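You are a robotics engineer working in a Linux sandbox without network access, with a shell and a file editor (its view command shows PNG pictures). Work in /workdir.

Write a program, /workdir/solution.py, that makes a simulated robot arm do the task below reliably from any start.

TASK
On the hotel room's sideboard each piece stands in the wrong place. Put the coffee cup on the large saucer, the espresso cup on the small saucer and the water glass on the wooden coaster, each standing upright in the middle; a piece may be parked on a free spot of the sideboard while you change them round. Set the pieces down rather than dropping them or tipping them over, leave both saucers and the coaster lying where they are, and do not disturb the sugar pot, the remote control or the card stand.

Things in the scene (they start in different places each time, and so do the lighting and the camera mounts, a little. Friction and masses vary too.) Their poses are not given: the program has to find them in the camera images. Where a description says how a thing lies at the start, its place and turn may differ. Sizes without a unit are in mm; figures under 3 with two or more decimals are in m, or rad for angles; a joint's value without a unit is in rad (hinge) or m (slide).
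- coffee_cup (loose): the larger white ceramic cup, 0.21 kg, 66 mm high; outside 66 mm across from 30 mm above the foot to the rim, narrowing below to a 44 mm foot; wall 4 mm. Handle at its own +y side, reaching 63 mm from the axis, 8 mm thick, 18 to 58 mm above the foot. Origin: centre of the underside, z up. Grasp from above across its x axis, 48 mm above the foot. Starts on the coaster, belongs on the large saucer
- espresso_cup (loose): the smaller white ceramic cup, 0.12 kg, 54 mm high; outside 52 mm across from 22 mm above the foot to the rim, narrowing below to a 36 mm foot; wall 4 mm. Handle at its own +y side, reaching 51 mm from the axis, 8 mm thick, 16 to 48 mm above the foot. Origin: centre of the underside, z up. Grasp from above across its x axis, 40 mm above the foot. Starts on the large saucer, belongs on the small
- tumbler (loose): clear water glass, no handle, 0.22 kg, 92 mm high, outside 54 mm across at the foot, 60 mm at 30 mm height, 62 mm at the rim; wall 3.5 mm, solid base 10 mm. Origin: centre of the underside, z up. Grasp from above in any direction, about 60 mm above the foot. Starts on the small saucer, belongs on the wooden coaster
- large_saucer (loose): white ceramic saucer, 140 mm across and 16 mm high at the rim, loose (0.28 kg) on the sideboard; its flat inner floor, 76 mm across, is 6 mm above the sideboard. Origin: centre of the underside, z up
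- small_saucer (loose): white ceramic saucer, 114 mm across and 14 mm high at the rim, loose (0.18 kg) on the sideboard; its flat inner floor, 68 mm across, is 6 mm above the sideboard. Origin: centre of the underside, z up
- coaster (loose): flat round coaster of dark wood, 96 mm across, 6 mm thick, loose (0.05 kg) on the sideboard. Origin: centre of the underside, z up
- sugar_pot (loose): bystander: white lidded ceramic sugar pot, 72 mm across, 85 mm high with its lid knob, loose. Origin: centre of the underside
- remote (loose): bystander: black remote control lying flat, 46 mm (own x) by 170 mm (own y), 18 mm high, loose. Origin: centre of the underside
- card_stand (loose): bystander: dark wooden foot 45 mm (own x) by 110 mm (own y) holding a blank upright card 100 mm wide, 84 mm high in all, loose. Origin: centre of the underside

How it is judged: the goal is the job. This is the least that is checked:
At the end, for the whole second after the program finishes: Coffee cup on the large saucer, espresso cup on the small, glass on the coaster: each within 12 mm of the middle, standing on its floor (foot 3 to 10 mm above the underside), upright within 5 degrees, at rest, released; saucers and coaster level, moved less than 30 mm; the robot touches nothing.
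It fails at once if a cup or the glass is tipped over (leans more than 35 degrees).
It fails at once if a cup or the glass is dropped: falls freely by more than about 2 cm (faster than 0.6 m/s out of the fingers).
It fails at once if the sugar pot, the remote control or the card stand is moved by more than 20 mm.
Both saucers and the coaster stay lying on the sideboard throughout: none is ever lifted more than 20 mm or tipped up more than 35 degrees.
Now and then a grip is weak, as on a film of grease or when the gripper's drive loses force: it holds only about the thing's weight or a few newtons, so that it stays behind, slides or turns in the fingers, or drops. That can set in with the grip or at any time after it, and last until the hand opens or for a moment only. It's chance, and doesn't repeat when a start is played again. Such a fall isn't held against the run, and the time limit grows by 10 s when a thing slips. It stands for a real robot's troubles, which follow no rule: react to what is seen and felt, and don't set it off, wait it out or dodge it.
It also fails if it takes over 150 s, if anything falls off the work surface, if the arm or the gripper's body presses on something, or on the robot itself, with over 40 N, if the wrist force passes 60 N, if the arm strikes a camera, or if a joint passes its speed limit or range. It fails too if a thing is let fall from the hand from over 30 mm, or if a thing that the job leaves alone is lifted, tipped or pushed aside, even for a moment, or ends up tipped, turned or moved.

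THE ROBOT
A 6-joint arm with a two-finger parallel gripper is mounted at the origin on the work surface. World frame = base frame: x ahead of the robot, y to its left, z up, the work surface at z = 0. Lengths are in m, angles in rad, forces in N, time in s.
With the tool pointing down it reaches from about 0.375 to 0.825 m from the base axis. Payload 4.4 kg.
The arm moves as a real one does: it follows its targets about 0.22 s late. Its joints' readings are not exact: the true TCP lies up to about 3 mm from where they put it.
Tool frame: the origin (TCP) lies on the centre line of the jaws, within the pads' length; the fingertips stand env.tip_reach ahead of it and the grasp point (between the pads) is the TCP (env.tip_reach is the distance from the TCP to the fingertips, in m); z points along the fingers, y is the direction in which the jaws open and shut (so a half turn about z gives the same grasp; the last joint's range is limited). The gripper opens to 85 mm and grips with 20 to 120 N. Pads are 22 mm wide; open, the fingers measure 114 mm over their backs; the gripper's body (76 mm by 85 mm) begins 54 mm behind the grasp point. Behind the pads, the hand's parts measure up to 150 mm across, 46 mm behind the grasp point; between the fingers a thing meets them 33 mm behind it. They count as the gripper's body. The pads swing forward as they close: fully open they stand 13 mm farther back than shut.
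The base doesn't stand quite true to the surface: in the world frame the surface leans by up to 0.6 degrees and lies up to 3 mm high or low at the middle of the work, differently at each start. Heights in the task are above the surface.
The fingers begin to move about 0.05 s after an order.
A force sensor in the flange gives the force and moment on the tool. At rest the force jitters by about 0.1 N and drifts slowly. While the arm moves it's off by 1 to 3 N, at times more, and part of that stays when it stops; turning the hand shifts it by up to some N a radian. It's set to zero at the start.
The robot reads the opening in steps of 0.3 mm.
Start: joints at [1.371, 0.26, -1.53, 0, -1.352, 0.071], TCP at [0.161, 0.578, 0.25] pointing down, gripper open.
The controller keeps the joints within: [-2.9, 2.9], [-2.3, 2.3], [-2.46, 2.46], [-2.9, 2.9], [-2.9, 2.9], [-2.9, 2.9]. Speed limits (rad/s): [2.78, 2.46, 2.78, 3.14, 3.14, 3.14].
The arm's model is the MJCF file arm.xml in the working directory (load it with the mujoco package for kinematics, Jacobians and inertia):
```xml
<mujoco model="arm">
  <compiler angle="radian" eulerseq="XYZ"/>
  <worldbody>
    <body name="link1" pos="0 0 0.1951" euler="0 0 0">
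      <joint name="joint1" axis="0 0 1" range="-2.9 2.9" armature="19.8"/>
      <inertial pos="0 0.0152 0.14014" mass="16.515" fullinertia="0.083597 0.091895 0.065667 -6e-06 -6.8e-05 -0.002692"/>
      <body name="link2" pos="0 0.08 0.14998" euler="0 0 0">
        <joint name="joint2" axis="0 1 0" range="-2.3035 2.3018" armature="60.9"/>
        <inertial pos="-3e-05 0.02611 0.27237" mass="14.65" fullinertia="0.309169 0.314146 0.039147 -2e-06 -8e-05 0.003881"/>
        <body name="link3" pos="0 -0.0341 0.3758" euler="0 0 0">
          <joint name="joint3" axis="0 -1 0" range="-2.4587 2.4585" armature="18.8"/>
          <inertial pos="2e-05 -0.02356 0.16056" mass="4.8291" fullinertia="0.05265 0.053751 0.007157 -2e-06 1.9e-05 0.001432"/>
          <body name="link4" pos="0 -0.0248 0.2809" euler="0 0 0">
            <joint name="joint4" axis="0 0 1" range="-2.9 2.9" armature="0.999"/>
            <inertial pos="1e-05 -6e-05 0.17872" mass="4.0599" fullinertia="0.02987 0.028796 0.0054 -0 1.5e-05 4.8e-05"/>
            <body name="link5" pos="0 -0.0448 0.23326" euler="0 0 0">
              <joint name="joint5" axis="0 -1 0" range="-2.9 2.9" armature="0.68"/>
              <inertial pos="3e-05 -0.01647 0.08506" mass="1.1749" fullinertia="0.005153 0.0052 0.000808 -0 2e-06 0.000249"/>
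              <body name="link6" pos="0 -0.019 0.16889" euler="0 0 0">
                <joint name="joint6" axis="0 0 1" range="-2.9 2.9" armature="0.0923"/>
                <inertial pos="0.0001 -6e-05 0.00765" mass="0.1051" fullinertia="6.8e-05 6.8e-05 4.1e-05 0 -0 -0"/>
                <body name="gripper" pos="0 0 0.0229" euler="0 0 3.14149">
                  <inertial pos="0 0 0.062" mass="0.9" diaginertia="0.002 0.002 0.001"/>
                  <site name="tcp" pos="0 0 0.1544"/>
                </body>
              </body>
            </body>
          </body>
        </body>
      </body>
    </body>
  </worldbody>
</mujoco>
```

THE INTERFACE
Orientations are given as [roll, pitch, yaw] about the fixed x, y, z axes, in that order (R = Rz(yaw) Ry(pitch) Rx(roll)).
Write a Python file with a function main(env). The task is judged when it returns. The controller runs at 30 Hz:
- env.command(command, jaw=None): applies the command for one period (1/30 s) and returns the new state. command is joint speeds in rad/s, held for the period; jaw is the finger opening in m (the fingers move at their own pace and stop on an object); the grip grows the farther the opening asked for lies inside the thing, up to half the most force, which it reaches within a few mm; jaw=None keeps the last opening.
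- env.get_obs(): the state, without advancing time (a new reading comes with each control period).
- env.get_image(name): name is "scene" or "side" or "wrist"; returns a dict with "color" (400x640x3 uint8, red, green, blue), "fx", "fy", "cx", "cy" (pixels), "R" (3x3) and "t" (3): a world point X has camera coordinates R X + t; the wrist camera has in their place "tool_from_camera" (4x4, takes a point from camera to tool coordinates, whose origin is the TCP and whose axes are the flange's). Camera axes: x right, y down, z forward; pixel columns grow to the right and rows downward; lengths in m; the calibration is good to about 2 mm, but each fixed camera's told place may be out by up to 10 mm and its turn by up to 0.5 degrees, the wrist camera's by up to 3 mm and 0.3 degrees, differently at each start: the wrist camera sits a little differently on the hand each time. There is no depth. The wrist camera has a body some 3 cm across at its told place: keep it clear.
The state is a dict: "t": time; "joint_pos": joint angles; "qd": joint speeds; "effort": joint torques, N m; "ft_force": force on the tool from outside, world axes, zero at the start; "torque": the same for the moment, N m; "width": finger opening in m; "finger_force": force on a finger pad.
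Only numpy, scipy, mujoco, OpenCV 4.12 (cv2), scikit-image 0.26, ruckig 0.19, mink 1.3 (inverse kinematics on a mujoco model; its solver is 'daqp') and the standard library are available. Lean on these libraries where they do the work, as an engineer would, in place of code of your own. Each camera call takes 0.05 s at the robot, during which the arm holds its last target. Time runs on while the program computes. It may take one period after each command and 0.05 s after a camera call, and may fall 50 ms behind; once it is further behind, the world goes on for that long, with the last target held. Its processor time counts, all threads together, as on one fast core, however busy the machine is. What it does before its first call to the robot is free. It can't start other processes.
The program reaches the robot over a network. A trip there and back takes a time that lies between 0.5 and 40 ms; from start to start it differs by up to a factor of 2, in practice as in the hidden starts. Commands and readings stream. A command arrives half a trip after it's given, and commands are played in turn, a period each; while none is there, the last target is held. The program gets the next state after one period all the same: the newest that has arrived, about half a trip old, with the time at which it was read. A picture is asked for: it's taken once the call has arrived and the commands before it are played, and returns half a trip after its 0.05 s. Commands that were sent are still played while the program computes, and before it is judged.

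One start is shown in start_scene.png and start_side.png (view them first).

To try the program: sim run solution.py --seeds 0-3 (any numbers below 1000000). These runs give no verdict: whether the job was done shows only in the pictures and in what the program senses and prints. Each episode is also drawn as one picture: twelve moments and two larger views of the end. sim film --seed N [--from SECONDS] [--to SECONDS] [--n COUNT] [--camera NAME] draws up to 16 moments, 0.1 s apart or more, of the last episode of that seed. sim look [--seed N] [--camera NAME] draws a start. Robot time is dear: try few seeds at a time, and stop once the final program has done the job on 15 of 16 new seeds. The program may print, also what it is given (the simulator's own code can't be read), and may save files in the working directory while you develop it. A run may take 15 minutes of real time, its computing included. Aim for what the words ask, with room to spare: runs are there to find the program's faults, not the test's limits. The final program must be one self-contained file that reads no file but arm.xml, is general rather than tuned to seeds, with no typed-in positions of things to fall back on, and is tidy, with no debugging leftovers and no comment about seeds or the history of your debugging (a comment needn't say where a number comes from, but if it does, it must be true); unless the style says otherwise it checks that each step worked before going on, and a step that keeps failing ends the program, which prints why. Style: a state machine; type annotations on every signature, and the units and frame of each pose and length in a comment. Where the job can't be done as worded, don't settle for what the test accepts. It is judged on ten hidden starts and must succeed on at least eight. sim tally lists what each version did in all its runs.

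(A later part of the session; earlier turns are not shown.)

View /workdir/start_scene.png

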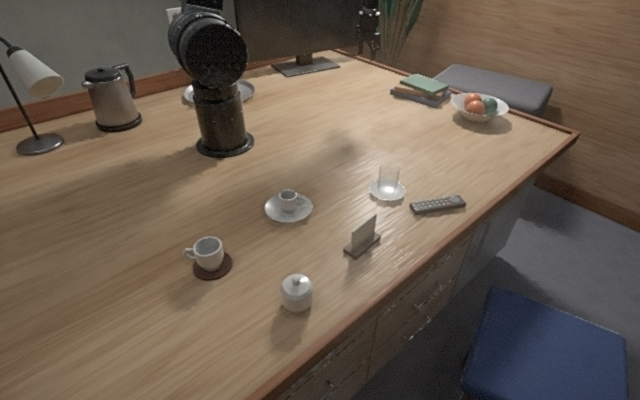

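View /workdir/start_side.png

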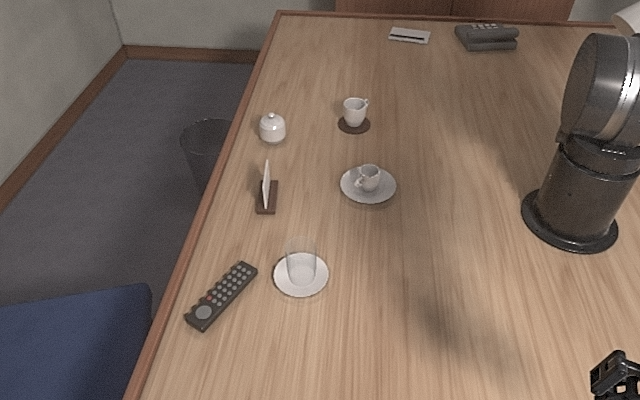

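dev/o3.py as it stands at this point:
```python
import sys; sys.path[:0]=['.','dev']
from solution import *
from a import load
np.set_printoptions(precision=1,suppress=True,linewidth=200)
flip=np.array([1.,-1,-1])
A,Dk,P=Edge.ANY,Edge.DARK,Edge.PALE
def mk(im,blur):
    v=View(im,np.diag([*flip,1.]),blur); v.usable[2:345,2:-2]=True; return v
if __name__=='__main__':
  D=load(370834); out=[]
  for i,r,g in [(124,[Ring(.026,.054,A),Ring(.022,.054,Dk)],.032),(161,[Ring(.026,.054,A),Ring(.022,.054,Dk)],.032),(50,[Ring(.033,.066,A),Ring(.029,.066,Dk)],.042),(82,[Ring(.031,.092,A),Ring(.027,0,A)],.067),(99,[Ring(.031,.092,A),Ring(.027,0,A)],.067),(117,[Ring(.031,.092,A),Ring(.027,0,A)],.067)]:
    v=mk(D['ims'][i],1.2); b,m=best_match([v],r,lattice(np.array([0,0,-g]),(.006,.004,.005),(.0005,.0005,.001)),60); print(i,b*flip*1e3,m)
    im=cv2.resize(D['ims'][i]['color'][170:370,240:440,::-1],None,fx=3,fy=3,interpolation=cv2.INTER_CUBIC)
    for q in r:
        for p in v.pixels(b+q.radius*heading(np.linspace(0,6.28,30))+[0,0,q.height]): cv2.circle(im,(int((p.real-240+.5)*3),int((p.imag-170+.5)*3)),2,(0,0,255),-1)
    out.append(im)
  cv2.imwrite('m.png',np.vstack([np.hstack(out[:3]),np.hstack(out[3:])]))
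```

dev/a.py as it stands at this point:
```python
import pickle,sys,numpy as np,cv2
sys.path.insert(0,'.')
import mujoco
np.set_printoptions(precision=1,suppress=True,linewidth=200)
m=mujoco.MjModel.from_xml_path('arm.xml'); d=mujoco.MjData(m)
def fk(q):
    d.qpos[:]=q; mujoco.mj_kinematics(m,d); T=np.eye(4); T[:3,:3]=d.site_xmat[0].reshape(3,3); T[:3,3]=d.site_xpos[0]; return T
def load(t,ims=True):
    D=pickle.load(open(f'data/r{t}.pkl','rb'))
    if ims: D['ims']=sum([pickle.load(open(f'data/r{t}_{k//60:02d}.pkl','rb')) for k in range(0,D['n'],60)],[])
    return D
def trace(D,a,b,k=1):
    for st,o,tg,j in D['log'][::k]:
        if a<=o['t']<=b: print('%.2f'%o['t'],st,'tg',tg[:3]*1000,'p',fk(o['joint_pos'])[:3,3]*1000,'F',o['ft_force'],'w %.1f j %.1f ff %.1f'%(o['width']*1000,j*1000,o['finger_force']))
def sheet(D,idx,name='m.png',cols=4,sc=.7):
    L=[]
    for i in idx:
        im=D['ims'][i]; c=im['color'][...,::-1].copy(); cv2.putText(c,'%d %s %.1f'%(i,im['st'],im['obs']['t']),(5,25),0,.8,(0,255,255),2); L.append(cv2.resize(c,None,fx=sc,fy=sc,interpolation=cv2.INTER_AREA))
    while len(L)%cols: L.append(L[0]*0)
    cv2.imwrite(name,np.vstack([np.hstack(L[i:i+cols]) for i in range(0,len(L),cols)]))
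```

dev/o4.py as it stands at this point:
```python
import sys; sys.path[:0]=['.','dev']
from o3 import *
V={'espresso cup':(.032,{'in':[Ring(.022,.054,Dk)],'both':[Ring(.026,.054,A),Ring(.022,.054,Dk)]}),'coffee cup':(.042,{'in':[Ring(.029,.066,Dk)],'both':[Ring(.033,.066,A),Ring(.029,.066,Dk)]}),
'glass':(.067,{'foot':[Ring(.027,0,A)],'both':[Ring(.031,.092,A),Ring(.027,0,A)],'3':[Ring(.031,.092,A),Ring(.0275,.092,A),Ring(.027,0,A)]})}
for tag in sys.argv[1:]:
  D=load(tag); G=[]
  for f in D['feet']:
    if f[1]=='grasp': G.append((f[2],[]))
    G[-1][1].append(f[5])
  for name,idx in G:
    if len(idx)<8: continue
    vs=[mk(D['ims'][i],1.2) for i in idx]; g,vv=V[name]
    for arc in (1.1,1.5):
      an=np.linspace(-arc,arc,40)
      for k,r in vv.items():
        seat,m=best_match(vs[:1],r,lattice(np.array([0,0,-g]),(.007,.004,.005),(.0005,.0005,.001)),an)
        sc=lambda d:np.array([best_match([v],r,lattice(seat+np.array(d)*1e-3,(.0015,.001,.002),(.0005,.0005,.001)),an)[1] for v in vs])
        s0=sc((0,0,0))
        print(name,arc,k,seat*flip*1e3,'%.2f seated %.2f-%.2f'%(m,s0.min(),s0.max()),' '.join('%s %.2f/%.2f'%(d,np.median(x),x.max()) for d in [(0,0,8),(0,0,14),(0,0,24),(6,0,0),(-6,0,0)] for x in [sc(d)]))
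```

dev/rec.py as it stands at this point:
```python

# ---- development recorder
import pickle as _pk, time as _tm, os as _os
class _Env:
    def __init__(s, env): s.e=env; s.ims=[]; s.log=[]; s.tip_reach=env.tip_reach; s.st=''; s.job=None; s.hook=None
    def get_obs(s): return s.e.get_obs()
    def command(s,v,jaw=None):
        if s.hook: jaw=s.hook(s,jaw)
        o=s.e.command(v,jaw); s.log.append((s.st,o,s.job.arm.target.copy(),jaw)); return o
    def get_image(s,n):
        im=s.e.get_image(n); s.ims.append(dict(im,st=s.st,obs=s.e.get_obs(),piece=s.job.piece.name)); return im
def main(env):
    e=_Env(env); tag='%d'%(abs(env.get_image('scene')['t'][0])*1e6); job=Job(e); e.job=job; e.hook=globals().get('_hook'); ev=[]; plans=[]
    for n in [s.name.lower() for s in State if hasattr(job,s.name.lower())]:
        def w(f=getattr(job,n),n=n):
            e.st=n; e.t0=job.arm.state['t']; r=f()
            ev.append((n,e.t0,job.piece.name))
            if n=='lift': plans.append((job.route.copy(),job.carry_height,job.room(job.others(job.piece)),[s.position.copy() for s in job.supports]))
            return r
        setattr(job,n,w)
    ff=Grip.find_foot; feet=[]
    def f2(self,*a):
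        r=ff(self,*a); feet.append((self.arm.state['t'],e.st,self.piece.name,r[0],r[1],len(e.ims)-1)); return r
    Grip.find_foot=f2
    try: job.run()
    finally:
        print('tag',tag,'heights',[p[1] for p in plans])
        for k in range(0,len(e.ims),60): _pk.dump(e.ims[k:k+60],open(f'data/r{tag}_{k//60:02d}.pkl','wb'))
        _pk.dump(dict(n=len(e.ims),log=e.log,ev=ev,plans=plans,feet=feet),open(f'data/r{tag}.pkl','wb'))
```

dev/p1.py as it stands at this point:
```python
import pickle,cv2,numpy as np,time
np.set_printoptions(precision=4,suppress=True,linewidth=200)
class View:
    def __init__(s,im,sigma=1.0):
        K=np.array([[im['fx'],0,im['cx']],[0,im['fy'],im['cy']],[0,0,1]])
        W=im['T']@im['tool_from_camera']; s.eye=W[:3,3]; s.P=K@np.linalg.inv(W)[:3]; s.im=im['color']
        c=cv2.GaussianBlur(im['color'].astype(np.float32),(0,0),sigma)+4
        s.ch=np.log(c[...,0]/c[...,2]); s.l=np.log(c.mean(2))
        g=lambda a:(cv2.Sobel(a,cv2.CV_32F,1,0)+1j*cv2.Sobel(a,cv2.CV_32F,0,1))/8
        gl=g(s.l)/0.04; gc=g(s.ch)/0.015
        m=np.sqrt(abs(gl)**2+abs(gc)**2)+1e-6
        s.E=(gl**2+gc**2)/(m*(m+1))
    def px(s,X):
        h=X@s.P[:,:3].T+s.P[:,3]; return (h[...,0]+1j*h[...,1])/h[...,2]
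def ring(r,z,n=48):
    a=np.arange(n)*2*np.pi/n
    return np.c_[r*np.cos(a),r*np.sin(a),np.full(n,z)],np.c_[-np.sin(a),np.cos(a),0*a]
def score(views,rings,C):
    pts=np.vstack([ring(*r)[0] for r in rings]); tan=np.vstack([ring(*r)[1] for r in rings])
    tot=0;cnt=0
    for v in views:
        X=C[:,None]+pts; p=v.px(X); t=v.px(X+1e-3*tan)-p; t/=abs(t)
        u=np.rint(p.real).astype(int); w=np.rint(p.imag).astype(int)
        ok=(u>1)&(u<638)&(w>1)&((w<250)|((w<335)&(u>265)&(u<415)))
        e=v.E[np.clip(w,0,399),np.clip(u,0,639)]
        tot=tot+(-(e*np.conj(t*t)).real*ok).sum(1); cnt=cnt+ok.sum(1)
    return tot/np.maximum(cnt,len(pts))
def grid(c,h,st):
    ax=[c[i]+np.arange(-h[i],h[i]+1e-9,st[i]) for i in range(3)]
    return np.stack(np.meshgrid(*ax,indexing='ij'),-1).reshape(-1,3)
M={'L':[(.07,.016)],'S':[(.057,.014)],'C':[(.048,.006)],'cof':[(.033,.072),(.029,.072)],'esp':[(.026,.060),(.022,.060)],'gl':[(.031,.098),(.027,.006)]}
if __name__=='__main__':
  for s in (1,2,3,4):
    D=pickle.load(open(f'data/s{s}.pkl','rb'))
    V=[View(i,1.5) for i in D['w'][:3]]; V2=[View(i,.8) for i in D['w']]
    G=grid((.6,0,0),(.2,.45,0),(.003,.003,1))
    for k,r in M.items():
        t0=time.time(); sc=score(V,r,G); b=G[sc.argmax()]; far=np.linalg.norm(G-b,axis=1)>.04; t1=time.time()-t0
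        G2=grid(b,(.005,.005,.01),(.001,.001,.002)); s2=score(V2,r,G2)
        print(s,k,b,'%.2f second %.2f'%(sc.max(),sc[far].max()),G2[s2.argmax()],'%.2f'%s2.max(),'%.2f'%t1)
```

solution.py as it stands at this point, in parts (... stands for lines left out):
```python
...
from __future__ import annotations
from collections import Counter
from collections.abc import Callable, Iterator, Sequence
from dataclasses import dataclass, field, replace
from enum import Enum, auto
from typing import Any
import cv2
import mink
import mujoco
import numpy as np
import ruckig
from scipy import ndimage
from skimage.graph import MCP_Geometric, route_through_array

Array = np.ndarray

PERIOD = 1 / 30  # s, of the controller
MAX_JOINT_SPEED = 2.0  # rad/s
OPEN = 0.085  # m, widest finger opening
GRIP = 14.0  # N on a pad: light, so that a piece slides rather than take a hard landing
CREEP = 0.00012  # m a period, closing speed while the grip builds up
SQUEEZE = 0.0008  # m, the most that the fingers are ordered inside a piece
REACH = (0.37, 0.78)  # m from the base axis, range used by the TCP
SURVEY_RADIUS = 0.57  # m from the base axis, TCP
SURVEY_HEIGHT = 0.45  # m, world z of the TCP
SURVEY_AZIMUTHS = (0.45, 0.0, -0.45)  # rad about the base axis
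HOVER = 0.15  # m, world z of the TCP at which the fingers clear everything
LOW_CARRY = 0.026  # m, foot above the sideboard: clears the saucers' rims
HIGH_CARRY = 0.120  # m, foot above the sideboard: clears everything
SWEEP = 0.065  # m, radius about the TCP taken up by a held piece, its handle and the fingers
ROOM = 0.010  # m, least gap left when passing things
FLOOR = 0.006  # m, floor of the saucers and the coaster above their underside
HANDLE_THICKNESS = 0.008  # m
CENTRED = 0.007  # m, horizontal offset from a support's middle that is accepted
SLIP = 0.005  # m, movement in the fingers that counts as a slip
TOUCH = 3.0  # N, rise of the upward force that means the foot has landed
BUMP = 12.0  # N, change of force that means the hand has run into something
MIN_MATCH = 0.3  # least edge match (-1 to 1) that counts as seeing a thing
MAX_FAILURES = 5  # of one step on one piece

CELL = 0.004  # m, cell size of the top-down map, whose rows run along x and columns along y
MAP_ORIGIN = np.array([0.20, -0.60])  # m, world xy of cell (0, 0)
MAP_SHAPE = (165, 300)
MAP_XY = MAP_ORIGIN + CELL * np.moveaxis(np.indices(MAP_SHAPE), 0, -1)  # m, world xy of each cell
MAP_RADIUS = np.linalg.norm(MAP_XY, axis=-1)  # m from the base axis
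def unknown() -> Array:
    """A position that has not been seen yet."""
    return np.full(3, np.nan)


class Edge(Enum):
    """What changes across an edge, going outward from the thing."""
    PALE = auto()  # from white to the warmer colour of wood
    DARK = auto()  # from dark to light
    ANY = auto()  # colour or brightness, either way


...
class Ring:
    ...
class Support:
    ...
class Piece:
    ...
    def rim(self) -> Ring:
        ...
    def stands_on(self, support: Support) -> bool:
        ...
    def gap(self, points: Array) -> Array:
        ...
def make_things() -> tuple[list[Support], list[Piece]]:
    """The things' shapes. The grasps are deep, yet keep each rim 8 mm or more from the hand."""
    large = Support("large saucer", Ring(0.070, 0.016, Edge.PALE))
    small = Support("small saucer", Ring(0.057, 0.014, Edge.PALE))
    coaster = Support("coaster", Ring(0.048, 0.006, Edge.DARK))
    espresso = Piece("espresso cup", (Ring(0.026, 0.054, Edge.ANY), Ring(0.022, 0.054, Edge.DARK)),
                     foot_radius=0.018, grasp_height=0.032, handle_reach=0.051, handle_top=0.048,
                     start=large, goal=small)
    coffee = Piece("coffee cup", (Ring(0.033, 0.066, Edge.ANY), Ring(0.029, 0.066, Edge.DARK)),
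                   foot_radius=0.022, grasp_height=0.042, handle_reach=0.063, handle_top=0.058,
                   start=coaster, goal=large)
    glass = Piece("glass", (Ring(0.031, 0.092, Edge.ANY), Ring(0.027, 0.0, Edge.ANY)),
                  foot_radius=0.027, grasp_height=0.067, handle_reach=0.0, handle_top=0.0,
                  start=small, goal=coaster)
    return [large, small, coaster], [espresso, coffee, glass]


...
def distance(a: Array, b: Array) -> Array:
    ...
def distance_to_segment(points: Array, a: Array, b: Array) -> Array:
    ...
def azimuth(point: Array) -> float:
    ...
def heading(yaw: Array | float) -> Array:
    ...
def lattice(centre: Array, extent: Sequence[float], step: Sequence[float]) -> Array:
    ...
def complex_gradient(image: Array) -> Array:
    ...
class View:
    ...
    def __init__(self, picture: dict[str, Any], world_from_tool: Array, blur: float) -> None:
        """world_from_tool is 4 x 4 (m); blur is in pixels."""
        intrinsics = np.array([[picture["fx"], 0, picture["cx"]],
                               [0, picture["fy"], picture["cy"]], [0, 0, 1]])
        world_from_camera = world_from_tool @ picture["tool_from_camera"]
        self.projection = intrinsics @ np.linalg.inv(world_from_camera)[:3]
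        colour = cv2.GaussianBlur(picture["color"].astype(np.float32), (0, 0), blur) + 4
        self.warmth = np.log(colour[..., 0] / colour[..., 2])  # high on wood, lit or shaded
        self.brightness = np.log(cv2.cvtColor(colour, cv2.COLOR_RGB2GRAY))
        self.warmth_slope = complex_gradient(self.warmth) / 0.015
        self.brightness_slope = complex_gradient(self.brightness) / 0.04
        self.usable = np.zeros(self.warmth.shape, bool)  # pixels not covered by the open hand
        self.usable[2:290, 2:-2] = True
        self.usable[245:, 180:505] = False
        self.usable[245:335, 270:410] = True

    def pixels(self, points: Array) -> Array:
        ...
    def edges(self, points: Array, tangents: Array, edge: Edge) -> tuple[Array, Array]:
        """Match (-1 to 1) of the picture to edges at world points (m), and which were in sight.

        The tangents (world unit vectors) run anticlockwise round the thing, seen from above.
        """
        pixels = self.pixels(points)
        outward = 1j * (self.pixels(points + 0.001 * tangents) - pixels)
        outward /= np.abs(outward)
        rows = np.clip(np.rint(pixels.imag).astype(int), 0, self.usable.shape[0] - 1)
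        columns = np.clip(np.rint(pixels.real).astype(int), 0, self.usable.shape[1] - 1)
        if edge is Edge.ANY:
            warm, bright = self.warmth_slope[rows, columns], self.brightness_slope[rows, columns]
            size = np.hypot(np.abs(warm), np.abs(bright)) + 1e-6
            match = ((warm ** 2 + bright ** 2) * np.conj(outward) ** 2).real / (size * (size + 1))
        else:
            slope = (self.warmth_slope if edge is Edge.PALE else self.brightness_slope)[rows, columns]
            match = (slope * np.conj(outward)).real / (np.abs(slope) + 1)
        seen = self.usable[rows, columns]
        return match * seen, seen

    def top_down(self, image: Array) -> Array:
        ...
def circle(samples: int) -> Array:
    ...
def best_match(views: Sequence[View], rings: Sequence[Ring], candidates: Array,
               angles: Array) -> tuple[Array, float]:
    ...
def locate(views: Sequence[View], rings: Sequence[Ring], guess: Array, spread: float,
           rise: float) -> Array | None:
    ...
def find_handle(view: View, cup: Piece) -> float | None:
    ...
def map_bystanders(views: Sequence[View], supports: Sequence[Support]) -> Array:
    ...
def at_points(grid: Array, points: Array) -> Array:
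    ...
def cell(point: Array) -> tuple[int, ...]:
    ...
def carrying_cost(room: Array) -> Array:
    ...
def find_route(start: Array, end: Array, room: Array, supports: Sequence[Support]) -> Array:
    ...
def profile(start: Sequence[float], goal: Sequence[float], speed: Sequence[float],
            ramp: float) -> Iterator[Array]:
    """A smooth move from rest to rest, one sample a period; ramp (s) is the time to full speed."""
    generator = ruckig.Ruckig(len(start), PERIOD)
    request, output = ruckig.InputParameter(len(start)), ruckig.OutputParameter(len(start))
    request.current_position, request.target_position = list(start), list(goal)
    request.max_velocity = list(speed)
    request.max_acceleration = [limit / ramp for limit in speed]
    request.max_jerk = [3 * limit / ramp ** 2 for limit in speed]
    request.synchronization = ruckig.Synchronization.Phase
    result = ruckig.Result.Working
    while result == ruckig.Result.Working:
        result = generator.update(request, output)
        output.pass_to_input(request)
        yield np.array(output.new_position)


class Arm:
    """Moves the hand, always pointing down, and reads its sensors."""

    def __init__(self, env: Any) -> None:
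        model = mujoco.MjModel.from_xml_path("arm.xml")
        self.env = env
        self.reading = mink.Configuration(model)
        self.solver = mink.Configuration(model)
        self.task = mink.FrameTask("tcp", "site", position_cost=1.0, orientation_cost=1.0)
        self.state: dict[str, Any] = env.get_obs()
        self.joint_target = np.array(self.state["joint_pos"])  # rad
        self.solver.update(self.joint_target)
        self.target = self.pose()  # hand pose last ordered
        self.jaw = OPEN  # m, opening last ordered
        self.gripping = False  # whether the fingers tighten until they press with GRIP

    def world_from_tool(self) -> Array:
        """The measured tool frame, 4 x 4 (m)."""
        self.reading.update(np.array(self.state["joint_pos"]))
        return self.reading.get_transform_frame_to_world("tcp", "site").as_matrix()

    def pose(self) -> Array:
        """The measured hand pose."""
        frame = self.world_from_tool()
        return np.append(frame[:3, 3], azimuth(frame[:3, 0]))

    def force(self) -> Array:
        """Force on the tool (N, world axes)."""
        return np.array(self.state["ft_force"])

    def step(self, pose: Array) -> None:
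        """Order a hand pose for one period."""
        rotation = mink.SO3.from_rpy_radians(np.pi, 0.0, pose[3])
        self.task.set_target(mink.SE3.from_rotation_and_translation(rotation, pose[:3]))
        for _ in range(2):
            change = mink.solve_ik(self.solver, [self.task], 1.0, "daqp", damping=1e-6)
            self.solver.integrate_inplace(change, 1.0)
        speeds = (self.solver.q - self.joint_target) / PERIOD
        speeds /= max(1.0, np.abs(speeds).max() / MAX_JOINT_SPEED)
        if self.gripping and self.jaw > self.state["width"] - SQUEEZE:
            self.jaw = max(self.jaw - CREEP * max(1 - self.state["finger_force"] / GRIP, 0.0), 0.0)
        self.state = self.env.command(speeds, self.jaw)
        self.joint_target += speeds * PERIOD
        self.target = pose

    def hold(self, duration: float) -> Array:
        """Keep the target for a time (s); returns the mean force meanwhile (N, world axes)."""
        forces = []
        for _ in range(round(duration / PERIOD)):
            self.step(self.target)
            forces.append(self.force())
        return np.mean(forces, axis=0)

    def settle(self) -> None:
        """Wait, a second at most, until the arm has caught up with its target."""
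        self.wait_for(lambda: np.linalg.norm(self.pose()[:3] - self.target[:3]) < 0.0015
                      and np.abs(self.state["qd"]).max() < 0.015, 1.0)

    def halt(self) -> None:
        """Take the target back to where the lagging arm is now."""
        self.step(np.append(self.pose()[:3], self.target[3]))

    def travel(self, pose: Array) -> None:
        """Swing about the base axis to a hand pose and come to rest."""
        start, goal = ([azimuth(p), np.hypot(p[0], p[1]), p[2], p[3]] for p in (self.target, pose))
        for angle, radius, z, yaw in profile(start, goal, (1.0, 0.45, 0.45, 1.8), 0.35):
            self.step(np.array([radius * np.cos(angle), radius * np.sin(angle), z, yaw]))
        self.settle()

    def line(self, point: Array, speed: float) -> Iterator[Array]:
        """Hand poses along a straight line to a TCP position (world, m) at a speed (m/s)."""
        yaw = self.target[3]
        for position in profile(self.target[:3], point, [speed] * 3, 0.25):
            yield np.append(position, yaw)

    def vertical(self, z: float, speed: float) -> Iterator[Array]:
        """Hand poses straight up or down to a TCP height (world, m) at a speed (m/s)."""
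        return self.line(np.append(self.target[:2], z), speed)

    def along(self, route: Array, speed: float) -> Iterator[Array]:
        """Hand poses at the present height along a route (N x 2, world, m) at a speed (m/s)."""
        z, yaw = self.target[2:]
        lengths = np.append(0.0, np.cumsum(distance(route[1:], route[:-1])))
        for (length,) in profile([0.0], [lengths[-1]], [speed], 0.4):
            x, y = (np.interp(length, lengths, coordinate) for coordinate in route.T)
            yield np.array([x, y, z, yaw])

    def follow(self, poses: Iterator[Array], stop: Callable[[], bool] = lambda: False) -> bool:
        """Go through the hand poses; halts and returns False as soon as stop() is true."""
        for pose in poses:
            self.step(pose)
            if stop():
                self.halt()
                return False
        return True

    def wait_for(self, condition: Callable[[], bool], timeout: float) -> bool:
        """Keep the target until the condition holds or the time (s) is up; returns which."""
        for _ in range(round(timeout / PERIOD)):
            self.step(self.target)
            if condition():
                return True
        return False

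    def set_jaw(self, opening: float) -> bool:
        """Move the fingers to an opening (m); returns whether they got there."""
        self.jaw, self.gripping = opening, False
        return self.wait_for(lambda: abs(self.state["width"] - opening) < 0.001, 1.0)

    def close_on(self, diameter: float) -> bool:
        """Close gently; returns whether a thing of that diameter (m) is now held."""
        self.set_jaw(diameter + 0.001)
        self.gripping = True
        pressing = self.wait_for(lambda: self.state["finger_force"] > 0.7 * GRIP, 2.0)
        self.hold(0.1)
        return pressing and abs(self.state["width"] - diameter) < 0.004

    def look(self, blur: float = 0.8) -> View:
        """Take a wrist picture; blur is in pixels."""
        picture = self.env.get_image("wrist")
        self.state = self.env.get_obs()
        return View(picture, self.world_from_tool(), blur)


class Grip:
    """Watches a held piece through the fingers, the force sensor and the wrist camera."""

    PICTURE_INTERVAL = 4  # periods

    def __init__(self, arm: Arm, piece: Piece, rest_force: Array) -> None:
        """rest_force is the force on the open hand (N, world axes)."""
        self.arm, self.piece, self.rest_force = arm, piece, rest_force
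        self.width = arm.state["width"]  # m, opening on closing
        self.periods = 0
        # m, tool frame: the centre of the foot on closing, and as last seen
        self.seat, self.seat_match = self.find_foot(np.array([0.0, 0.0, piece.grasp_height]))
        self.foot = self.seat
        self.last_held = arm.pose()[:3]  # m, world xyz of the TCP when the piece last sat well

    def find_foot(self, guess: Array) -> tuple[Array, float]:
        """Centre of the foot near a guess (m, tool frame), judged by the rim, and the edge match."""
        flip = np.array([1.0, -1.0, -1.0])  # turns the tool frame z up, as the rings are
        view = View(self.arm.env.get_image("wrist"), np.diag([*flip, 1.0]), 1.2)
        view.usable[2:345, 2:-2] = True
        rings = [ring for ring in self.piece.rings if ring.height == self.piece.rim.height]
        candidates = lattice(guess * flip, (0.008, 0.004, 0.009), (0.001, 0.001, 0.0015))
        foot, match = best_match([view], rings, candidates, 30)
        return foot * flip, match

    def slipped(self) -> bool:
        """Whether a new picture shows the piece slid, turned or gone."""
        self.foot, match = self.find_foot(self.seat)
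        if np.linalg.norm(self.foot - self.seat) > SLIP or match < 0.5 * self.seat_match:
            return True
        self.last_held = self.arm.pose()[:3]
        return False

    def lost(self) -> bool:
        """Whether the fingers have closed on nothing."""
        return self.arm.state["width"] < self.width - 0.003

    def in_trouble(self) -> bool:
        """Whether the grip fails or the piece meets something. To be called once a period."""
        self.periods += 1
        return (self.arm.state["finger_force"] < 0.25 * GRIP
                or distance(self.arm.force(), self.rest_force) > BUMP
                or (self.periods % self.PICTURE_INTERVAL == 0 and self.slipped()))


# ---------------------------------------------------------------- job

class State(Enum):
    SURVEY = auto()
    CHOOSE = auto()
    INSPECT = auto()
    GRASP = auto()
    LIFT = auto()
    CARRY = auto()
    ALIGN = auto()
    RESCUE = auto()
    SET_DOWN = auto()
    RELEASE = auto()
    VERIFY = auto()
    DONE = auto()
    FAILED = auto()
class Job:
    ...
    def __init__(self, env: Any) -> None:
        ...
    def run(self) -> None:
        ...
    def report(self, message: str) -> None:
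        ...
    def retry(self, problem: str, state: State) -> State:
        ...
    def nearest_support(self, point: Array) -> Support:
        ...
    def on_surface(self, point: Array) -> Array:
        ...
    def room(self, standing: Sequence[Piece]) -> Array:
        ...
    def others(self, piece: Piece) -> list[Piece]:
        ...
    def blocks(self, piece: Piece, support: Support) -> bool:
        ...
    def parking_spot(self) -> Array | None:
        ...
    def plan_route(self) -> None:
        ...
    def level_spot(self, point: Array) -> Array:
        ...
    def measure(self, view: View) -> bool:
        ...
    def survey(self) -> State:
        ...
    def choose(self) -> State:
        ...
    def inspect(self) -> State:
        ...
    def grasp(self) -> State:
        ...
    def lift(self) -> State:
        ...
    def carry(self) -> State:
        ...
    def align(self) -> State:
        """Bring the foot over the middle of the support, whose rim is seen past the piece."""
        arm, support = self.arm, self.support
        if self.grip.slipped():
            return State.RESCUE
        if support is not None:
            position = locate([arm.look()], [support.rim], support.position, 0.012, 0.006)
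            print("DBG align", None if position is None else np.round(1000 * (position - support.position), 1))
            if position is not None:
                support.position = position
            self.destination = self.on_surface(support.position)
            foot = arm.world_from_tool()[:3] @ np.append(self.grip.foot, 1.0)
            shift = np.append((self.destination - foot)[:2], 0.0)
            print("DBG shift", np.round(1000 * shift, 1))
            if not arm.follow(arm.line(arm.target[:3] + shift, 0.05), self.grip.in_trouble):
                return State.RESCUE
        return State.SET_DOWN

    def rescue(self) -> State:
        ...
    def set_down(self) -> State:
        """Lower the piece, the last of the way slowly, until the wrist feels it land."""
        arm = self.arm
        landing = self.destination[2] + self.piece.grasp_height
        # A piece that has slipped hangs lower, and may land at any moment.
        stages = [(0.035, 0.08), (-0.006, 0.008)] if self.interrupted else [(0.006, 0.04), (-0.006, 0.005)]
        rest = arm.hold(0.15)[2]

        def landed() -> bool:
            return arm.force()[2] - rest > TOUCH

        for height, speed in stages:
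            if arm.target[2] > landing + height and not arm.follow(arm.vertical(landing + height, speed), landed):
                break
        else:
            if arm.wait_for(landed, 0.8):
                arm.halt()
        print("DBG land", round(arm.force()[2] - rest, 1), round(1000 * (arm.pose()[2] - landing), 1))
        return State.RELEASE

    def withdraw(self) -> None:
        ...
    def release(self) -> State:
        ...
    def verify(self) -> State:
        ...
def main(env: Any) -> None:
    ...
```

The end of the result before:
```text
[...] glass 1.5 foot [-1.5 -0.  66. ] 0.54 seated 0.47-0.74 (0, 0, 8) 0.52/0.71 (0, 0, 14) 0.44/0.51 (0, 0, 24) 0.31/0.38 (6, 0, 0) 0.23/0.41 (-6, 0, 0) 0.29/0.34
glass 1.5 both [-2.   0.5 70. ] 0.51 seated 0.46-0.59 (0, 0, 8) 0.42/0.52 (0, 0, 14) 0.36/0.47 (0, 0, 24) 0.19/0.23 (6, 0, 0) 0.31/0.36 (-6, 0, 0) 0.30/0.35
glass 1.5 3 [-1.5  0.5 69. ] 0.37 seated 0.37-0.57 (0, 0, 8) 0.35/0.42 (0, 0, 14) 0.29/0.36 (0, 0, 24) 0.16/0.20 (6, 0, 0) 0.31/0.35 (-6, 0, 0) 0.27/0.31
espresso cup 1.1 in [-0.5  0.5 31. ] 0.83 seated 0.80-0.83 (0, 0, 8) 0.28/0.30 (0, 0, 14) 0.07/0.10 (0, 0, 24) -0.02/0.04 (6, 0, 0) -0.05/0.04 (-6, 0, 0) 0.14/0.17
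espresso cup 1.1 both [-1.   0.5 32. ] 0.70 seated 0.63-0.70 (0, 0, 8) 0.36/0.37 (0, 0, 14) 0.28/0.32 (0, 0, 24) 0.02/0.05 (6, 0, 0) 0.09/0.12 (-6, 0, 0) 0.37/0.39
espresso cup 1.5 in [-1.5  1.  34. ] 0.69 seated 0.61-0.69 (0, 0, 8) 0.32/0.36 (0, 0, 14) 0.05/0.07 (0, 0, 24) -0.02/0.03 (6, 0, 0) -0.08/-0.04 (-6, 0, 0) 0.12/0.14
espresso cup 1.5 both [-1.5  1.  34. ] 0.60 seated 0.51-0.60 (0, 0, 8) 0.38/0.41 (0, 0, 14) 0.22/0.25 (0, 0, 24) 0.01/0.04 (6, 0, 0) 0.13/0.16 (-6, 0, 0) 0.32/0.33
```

```bash
cd /workdir; cat > dev/o5.py <<'E'
import sys; sys.path[:0]=['.','dev']
from o3 import *
import pickle
for s in range(5,10):
    D=pickle.load(open(f'data/c{s}.pkl','rb')); v=mk(D['S'][0],1.2); w=v.warmth_slope[20:200,20:200].imag.ravel()*.015; b=v.brightness_slope[20:200,20:200].imag.ravel()*.04
    print(s,'k %.2f'%(-w@b/(b@b)),'%.4f %.4f %.4f'%(w.std(),b.std(),(w-(w@b/(b@b))*b).std()))
D=load(370834); rows=[]
for k in (0,.3,.6):
    r=[]
    for i in (82,93,99,111,117):
        v=mk(D['ims'][i],1.2); t=(v.warmth+k*v.brightness)[150:370,220:460]; r.append(np.clip((t-np.median(t))*500+150,0,255).astype(np.uint8))
    rows.append(np.hstack(r))
cv2.imwrite('m.png',cv2.resize(np.vstack(rows),None,fx=1.5,fy=1.5))
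E
python dev/o5.py
```

View /workdir/m.png

```text
5 k 0.23 0.0108 0.0349 0.0071
6 k 0.33 0.0097 0.0258 0.0049
7 k 0.39 0.0035 0.0081 0.0014
8 k 0.44 0.0075 0.0164 0.0018
9 k 0.29 0.0049 0.0137 0.0028
```

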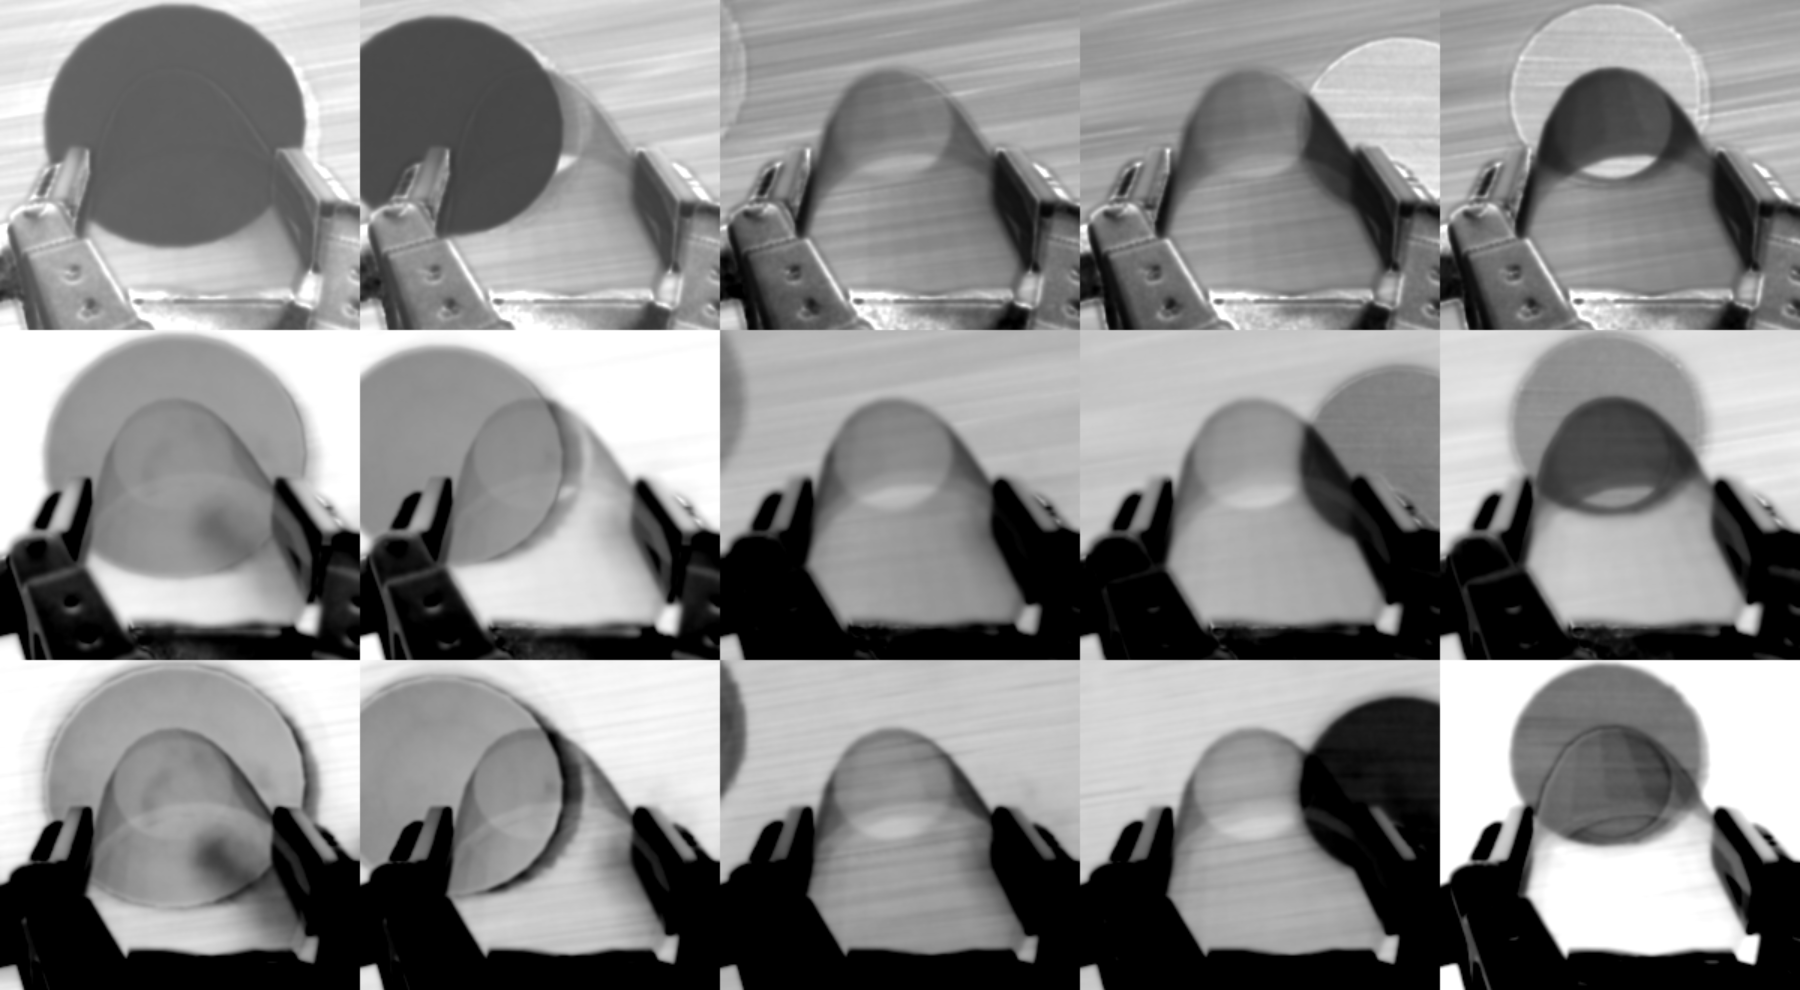

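```bash
cd /workdir; python - <<'E'
s=open('solution.py').read()
def rep(a,b,n=1):
    global s
    assert s.count(a)==n,(a,s.count(a)); s=s.replace(a,b)
def between(a,b,new):
    global s
    i=s.index(a); j=s.index(b,i); s=s[:i]+new+s[j:]
rep('''    ANY = auto()  # colour or brightness, either way
''','''    ANY = auto()  # colour or brightness, either way
    GLASS = auto()  # the tint that glass gives to what lies behind it, either way
''')
between("        if edge is Edge.ANY:\n","        seen = self.usable",'''        # Slopes across the edge are real, slopes along it imaginary; 1 is a faint edge.
        warm = self.warmth_slope[rows, columns] * np.conj(outward)
        bright = self.brightness_slope[rows, columns] * np.conj(outward)
        if edge in (Edge.PALE, Edge.DARK):
            slope = warm / 0.015 if edge is Edge.PALE else bright / 0.04
            match = slope.real / (np.abs(slope) + 1)
        else:
            # The mix of warmth and brightness for glass is one in which the wood's grain cancels.
            slopes = [warm / 0.015, bright / 0.04] if edge is Edge.ANY else [(warm + 0.35 * bright) / 0.008]
            size = np.linalg.norm(slopes, axis=0) + 1e-6
            match = np.square(slopes).sum(axis=0).real / (size * (size + 1))
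''')
rep("complex_gradient(self.warmth) / 0.015","complex_gradient(self.warmth)")
rep("complex_gradient(self.brightness) / 0.04","complex_gradient(self.brightness)")
open('solution.py','w').write(s)
s=open('dev/o4.py').read()
i=s.index("V={"); j=s.index("for tag")
s=s[:i]+'''Gl=Edge.GLASS
V={'espresso cup':(.032,{}),'coffee cup':(.042,{}),
'glass':(.067,{'foot':[Ring(.027,0,Gl)],'in':[Ring(.0275,.092,Gl)],'out':[Ring(.031,.092,Gl)],'f+in':[Ring(.0275,.092,Gl),Ring(.027,0,Gl)],'f+out':[Ring(.031,.092,Gl),Ring(.027,0,Gl)]})}
'''+s[j:].replace("(1.1,1.5)","(1.1,1.5,3.1)").replace("(.0015,.001,.002)","(.001,.0005,.002)")
open('dev/o4.py','w').write(s)
E
python dev/o4.py 370834
```

```text
glass 1.1 foot [-0.5  0.5 63. ] 0.66 seated 0.60-0.79 (0, 0, 8) 0.66/0.74 (0, 0, 14) 0.54/0.61 (0, 0, 24) 0.37/0.43 (6, 0, 0) 0.16/0.30 (-6, 0, 0) 0.36/0.39
glass 1.1 in [ 5. -0. 62.] 0.48 seated 0.37-0.50 (0, 0, 8) 0.39/0.44 (0, 0, 14) 0.24/0.30 (0, 0, 24) 0.04/0.19 (6, 0, 0) 0.24/0.31 (-6, 0, 0) 0.30/0.35
glass 1.1 out [-0.5 -0.  66. ] 0.53 seated 0.38-0.53 (0, 0, 8) 0.34/0.40 (0, 0, 14) 0.24/0.33 (0, 0, 24) 0.04/0.22 (6, 0, 0) 0.26/0.31 (-6, 0, 0) 0.27/0.35
glass 1.1 f+in [ 0. -0. 62.] 0.40 seated 0.35-0.61 (0, 0, 8) 0.45/0.48 (0, 0, 14) 0.33/0.41 (0, 0, 24) 0.17/0.26 (6, 0, 0) 0.26/0.37 (-6, 0, 0) 0.26/0.32
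glass 1.1 f+out [-1.5  0.5 69. ] 0.57 seated 0.50-0.65 (0, 0, 8) 0.49/0.55 (0, 0, 14) 0.43/0.48 (0, 0, 24) 0.17/0.23 (6, 0, 0) 0.18/0.28 (-6, 0, 0) 0.29/0.35
glass 1.5 foot [-1.5 -0.  66. ] 0.62 seated 0.52-0.71 (0, 0, 8) 0.57/0.64 (0, 0, 14) 0.42/0.53 (0, 0, 24) 0.28/0.41 (6, 0, 0) 0.25/0.38 (-6, 0, 0) 0.40/0.45
glass 1.5 in [ 5.   0.5 62. ] 0.49 seated 0.44-0.55 (0, 0, 8) 0.40/0.45 (0, 0, 14) 0.17/0.21 (0, 0, 24) 0.03/0.17 (6, 0, 0) 0.38/0.42 (-6, 0, 0) 0.30/0.35
glass 1.5 out [-2.   0.5 70. ] 0.55 seated 0.44-0.56 (0, 0, 8) 0.34/0.38 (0, 0, 14) 0.23/0.29 (0, 0, 24) 0.07/0.23 (6, 0, 0) 0.36/0.41 (-6, 0, 0) 0.33/0.36
glass 1.5 f+in [-0.5 -0.  64. ] 0.42 seated 0.37-0.56 (0, 0, 8) 0.39/0.42 (0, 0, 14) 0.29/0.34 (0, 0, 24) 0.16/0.25 (6, 0, 0) 0.33/0.42 (-6, 0, 0) 0.29/0.34
glass 1.5 f+out [-2.   0.5 70. ] 0.58 seated 0.49-0.62 (0, 0, 8) 0.43/0.49 (0, 0, 14) 0.36/0.42 (0, 0, 24) 0.18/0.25 (6, 0, 0) 0.26/0.36 (-6, 0, 0) 0.30/0.37
glass 3.1 foot [-2. -0. 68.] 0.47 seated 0.45-0.58 (0, 0, 8) 0.38/0.47 (0, 0, 14) 0.20/0.43 (0, 0, 24) 0.13/0.31 (6, 0, 0) 0.24/0.33 (-6, 0, 0) 0.24/0.33
glass 3.1 in [ 4.   1.5 64. ] 0.44 seated 0.41-0.54 (0, 0, 8) 0.32/0.40 (0, 0, 14) 0.19/0.26 (0, 0, 24) 0.09/0.23 (6, 0, 0) 0.45/0.49 (-6, 0, 0) 0.25/0.31
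glass 3.1 out [-2.  1. 70.] 0.47 seated 0.35-0.47 (0, 0, 8) 0.32/0.37 (0, 0, 14) 0.21/0.28 (0, 0, 24) 0.06/0.18 (6, 0, 0) 0.37/0.40 (-6, 0, 0) 0.27/0.33
glass 3.1 f+in [-0.5  0.5 64. ] 0.34 seated 0.30-0.49 (0, 0, 8) 0.24/0.38 (0, 0, 14) 0.17/0.34 (0, 0, 24) 0.09/0.17 (6, 0, 0) 0.32/0.38 (-6, 0, 0) 0.20/0.34
glass 3.1 f+out [-2.  1. 70.] 0.44 seated 0.39-0.49 (0, 0, 8) 0.33/0.39 (0, 0, 14) 0.20/0.30 (0, 0, 24) 0.09/0.19 (6, 0, 0) 0.24/0.30 (-6, 0, 0) 0.26/0.30
```

```bash
cd /workdir; cat > dev/o6.py <<'E'
import sys,time; sys.path[:0]=['.','dev']
from o3 import *
Gl=Edge.GLASS
V={'espresso cup':(.032,[Ring(.022,.054,Dk)]),'coffee cup':(.042,[Ring(.029,.066,Dk)]),'glass':(.067,[Ring(.031,.092,Gl),Ring(.027,0,Gl)])}
for tag in sys.argv[1:]:
  D=load(tag); G=[]
  for f in D['feet']:
    if f[1]=='grasp': G.append((f[2],[]))
    G[-1][1].append(f[5])
  for name,idx in G:
    if len(idx)<8: continue
    g,r=V[name]
    for blur in (.8,1.2):
     vs=[mk(D['ims'][i],blur) for i in idx]
     for arc in (1.1,1.3):
        an=np.linspace(-arc,arc,24)
        seat,m=best_match(vs[:1],r,lattice(np.array([0,0,-g]),(.007,.004,.005),(.0005,.0005,.001)),an)
        t=time.time()
        R=[best_match([v],r,lattice(seat-[0,0,.012],(.012,.001,.018),(.001,.001,.002)),an) for v in vs]; t=(time.time()-t)/len(vs)
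        s0=np.array([best_match([v],r,lattice(seat,(.002,.001,.004),(.001,.001,.002)),an)[1] for v in vs])
        d=np.array([x[0]-seat for x in R])*1e3
        print(name,blur,arc,seat*flip*1e3,'%.2f'%m,'dev',d.min(0),d.max(0),'seated min %.2f margin max %.2f t %.3f'%(s0.min(),(np.array([x[1] for x in R])-s0).max(),t))
E
python dev/o6.py 370834
```

```text
espresso cup 0.8 1.1 [-0.5  0.5 32. ] 0.84 dev [0. 0. 0.] [0. 0. 0.] seated min 0.84 margin max 0.00 t 0.003
espresso cup 0.8 1.3 [-2.5  1.  36. ] 0.76 dev [0. 0. 0.] [1. 0. 2.] seated min 0.75 margin max 0.00 t 0.003
espresso cup 1.2 1.1 [-1.   0.5 33. ] 0.82 dev [0. 0. 0.] [0. 0. 0.] seated min 0.82 margin max 0.00 t 0.003
espresso cup 1.2 1.3 [-1.5  1.  34. ] 0.74 dev [-1.  0. -2.] [0. 0. 0.] seated min 0.73 margin max 0.00 t 0.003
coffee cup 0.8 1.1 [ 2.5  0.5 42. ] 0.78 dev [ 0.  0. -0.] [ 0.  0. -0.] seated min 0.77 margin max 0.00 t 0.003
coffee cup 0.8 1.3 [ 2.5  0.5 42. ] 0.76 dev [ 0.  0. -0.] [ 0.  0. -0.] seated min 0.75 margin max 0.00 t 0.003
coffee cup 1.2 1.1 [ 2.5  0.5 42. ] 0.75 dev [-1.  0. -2.] [ 0.  0. -0.] seated min 0.75 margin max 0.00 t 0.003
coffee cup 1.2 1.3 [ 2.5  0.5 42. ] 0.73 dev [ 0.  0. -0.] [ 0.  0. -0.] seated min 0.73 margin max 0.00 t 0.003
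glass 0.8 1.1 [-1.5 -0.  68. ] 0.62 dev [-1. -1. -4.] [1. 0. 2.] seated min 0.51 margin max 0.00 t 0.006
glass 0.8 1.3 [-2.   0.5 70. ] 0.63 dev [0. 0. 0.] [2. 1. 6.] seated min 0.55 margin max 0.01 t 0.006
glass 1.2 1.1 [-1.5 -0.  69. ] 0.58 dev [-1. -1. -2.] [2. 1. 6.] seated min 0.50 margin max 0.01 t 0.006
glass 1.2 1.3 [-2. -0. 70.] 0.60 dev [0. 0. 0.] [2. 1. 6.] seated min 0.51 margin max 0.00 t 0.006
espresso cup 0.8 1.1 [ 0.   0.5 30. ] 0.85 dev [0. 0. 0.] [0. 0. 0.] seated min 0.82 margin max 0.00 t 0.003
espresso cup 0.8 1.3 [-1.5  1.  34. ] 0.79 dev [-3.  0. -6.] [0. 0. 0.] seated min 0.72 margin max 0.01 t 0.003
espresso cup 1.2 1.1 [ 0.   0.5 30. ] 0.82 dev [-2.  0. -4.] [0. 0. 0.] seated min 0.79 margin max 0.00 t 0.003
espresso cup 1.2 1.3 [-1.5  1.  34. ] 0.77 dev [-3.  0. -6.] [0. 0. 0.] seated min 0.70 margin max 0.01 t 0.003
```

```bash
cd /workdir; python - <<'E'
s=open('solution.py').read()
def rep(a,b,n=1):
    global s
    assert s.count(a)==n,(a,s.count(a)); s=s.replace(a,b)
def between(a,b,new):
    global s
    i=s.index(a); j=s.index(b,i); s=s[:i]+new+s[j:]
rep("(Ring(0.031, 0.092, Edge.ANY), Ring(0.027, 0.0, Edge.ANY))","(Ring(0.031, 0.092, Edge.GLASS), Ring(0.027, 0.0, Edge.GLASS))")
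rep("GRIP = 14.0","GRIP = 12.0")
rep("SLIP = 0.005  # m, movement in the fingers that counts as a slip\n","")
between("    PICTURE_INTERVAL = 4","    def lost(",'''    PICTURE_INTERVAL = 4  # periods
    FLIP = np.array([1.0, -1.0, -1.0])  # turns the tool frame z up, as the rings are
    NEAR_SIDE = np.linspace(-1.1, 1.1, 24)  # rad about the tool's x axis: not hidden by the hand
    SLIP_MARGIN = 0.06  # by which another place must match better than the seat to mean a slip

    def __init__(self, arm: Arm, piece: Piece, rest_force: Array) -> None:
        """rest_force is the force on the open hand (N, world axes)."""
        self.arm, self.rest_force = arm, rest_force
        # From here the outside of a cup's rim is white against white.
        self.rings = [ring for ring in piece.rings if ring.edge is not Edge.ANY]
        self.width = arm.state["width"]  # m, opening on closing
        self.periods = 0
        expected = np.array([0.0, 0.0, piece.grasp_height])
        around = lattice(expected, (0.008, 0.004, 0.005), (0.0005, 0.0005, 0.001))
        self.seat, _ = self.match(self.look(), around)  # m, centre of the foot in the tool frame
        self.last_held = arm.pose()[:3]  # m, world xyz of the TCP when the piece was last in its seat

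    def look(self) -> View:
        """A wrist picture that is placed in the flipped tool frame rather than the world."""
        view = View(self.arm.env.get_image("wrist"), np.diag([*self.FLIP, 1.0]), 0.8)
        view.usable[:] = True
        return view

    def match(self, view: View, feet: Array) -> tuple[Array, float]:
        """The best of the candidate centres of the foot (N x 3, tool frame, m), and its edge match."""
        foot, match = best_match([view], self.rings, feet * self.FLIP, self.NEAR_SIDE)
        return foot * self.FLIP, match

    def slipped(self) -> bool:
        """Whether a new picture shows the piece slid, turned or gone."""
        view, step = self.look(), (0.001, 0.001, 0.002)
        _, seated = self.match(view, lattice(self.seat, (0.002, 0.001, 0.004), step))
        _, moved = self.match(view, lattice(self.seat + [0, 0, 0.012], (0.012, 0.001, 0.018), step))
        if seated < max(MIN_MATCH, moved - self.SLIP_MARGIN):
            return True
        self.last_held = self.arm.pose()[:3]
        return False

''')
rep("np.append(self.grip.foot, 1.0)","np.append(self.grip.seat, 1.0)")
rep('''    def along(self''','''    def approach(self, z: float, slow_below: float, slowest: float) -> Iterator[Array]:
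        """Hand poses down to the TCP height z, easing to the slowest speed (m/s) by slow_below (world, m)."""
        pose, speed = self.target, 0.0
        while pose[2] > z:
            speed = min(speed + 0.2 * PERIOD, slowest + 2.0 * max(pose[2] - slow_below, 0.0))
            pose = pose - [0.0, 0.0, speed * PERIOD, 0.0]
            yield pose

    def along(self''')
between("        # A piece that has slipped hangs lower","        print(\"DBG land",'''        rest = arm.hold(0.15)[2]

        def landed() -> bool:
            return arm.force()[2] - rest > TOUCH

        if self.interrupted:  # it may hang lower than it did, and land at any moment
            descent = arm.approach(landing - 0.006, landing + 0.035, 0.008)
        else:
            descent = arm.approach(landing - 0.006, landing + 0.007, 0.005)
        if arm.follow(descent, landed) and arm.wait_for(landed, 0.8):
            arm.halt()
''')
open('solution.py','w').write(s)
r=open('dev/rec.py').read()
i=r.index("    ff=Grip.find_foot"); j=r.index("    try: job.run()")
r=r[:i]+'''    ff=Grip.match; feet=[]
    def f2(self,*a):
        r=ff(self,*a); feet.append((self.arm.state['t'],e.st,job.piece.name,r[0],r[1],len(e.ims)-1)); return r
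    Grip.match=f2
'''+r[j:]
r=r.replace("o=s.e.command(v,jaw); s.log.append((s.st,o,s.job.arm.target.copy(),jaw)); return o","o=s.e.command(v,jaw); s.log.append((s.st,o,s.job.arm.target.copy(),jaw)); s.o=o; return dict(o,**getattr(s,'fake',{}))")
open('dev/rec.py','w').write(r)
E
cat > dev/o7.py <<'E'
import sys; sys.path[:0]=['.','dev']
from solution import *
from a import load,fk
import pickle
np.set_printoptions(precision=1,suppress=True,linewidth=200)
sup,pcs=make_things(); gl=pcs[2]
def t(v,g,lab):
    for r in (gl.rings,[Ring(.031,.092,Edge.ANY),Ring(.027,0,Edge.ANY)]):
        b=locate([v],r,g,.015,.006); C=lattice(b,(.06,.06,.003),(.0015,.0015,.003)); C=C[distance(C,b)>.008]
        print(lab,(b-g)*1e3,'%.2f second %.2f'%(best_match([v],r,b[None],circle(96))[1],best_match([v],r,C,circle(30))[1]),end=' | ')
    print()
for s in range(5,10):
    D=pickle.load(open(f'data/c{s}.pkl','rb'))
    for i in (0,1):
        v=View(D['S'][i],D['S'][i]['T'],.8); t(v,locate([v],[sup[1].rim],D['r']['S'],.012,.008)+[0,0,FLOOR],s)
D=load(370834)
for im in D['ims']:
    if im['piece']=='glass' and im['st']=='verify':
        T=fk(im['obs']['joint_pos']); v=View(im,T,.8); t(v,locate([v],[sup[2].rim],T[:3,3]*[1,1,0],.012,.008)+[0,0,FLOOR],'coaster')
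E
python dev/o7.py; cat solution.py dev/rec.py > dev/run.py; sim run dev/run.py --seeds 6-7
```

```text
5 [ 1.5 -1.  -1. ] 0.66 second 0.26 | 5 [ 1.5 -1.  -1. ] 0.56 second 0.24 | 
5 [ 2.  -0.5 -1. ] 0.61 second 0.25 | 5 [ 1.5 -1.  -3. ] 0.53 second 0.22 | 
6 [ 0.5  1.  -2. ] 0.71 second 0.31 | 6 [ 0.5  1.  -2. ] 0.55 second 0.26 | 
6 [ 0.  1. -1.] 0.67 second 0.22 | 6 [ 0.  1. -1.] 0.56 second 0.20 | 
7 [-1.  -1.5 -2. ] 0.71 second 0.28 | 7 [-1.  -1.5 -2. ] 0.57 second 0.24 | 
7 [-1. -1. -1.] 0.68 second 0.25 | 7 [-1.5 -1.  -2. ] 0.57 second 0.20 | 
8 [-0.5 -0.5 -2. ] 0.71 second 0.29 | 8 [-0.5 -0.5 -2. ] 0.59 second 0.24 | 
8 [-1.5 -1.5 -1. ] 0.65 second 0.25 | 8 [-1.5 -1.5 -3. ] 0.54 second 0.20 | 
9 [ 1.  3. -1.] 0.61 second 0.23 | 9 [ 1.  3. -1.] 0.50 second 0.22 | 
9 [ 0.5  3.  -2. ] 0.59 second 0.22 | 9 [ 0.5  3.  -2. ] 0.50 second 0.19 | 
coaster [-1.5 -0.5 -2. ] 0.63 second 0.42 | coaster [-3.  -0.5 -5. ] 0.66 second 0.31 | 
seed 6: ran (81.58 s, 1.49 s of it while the program computed)
  peaks (forces smoothed over 0.04 s; joint_speed as a share of its limit): {'wrist_N': 26.42, 'joint_speed': 0.63}
  printed:
    DBG land 13.0 -2.9
     21.3 s  espresso cup is parked
    DBG align [-0.5  1.   3. ]
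    DBG shift [-0.5  0.7  0. ]
    DBG land 23.9 -2.3
     38.7 s  coffee cup stands 2.5 mm from the middle of the large saucer
    DBG align [0.5 1.5 1. ]
    DBG shift [2.5 2.5 0. ]
    DBG land 13.6 -0.3
     54.3 s  glass stands 1.4 mm from the middle of the coaster
    DBG land 29.1 0.1
     64.4 s  espresso cup: slipped or met something, and was let go of (1 of 5)
    DBG align [0.5 0.5 0. ]
    DBG shift [0.7 1.9 0. ]
    DBG land 21.9 1.8
     80.1 s  espresso cup stands 0.0 mm from the middle of the small saucer
     80.1 s  all three pieces are in place
    tag 375096 heights [0.026, 0.026, 0.026, 0.026, 0.026]
seed 7: ran (73.18 s, 1.6 s of it while the program computed)
  peaks (forces smoothed over 0.04 s; joint_speed as a share of its limit): {'wrist_N': 27.57, 'joint_speed': 0.57}
  printed:
    DBG land 22.3 -3.9
     24.1 s  espresso cup is parked
    DBG align [1.5 0.5 4. ]
    DBG shift [-0.1  0.6  0. ]
    DBG land 14.9 -3.8
     40.6 s  coffee cup stands 2.0 mm from the middle of the large saucer
    DBG align [2. 2. 2.]
    DBG shift [2.5 1.3 0. ]
    DBG land 14.5 -0.1
     56.1 s  glass stands 1.8 mm from the middle of the coaster
    DBG align [ 1.5  0.  -1. ]
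    DBG shift [-0.3 -0.5  0. ]
    DBG land 30.2 1.5
     71.7 s  espresso cup stands 2.5 mm from the middle of the small saucer
     71.7 s  all three pieces are in place
    tag 376380 heights [0.026, 0.026, 0.026, 0.026]
seed 6 drawn, picture: /workdir/pics/film_16_6.png
seed 7 drawn, picture: /workdir/pics/film_16_7.png
2 run
```

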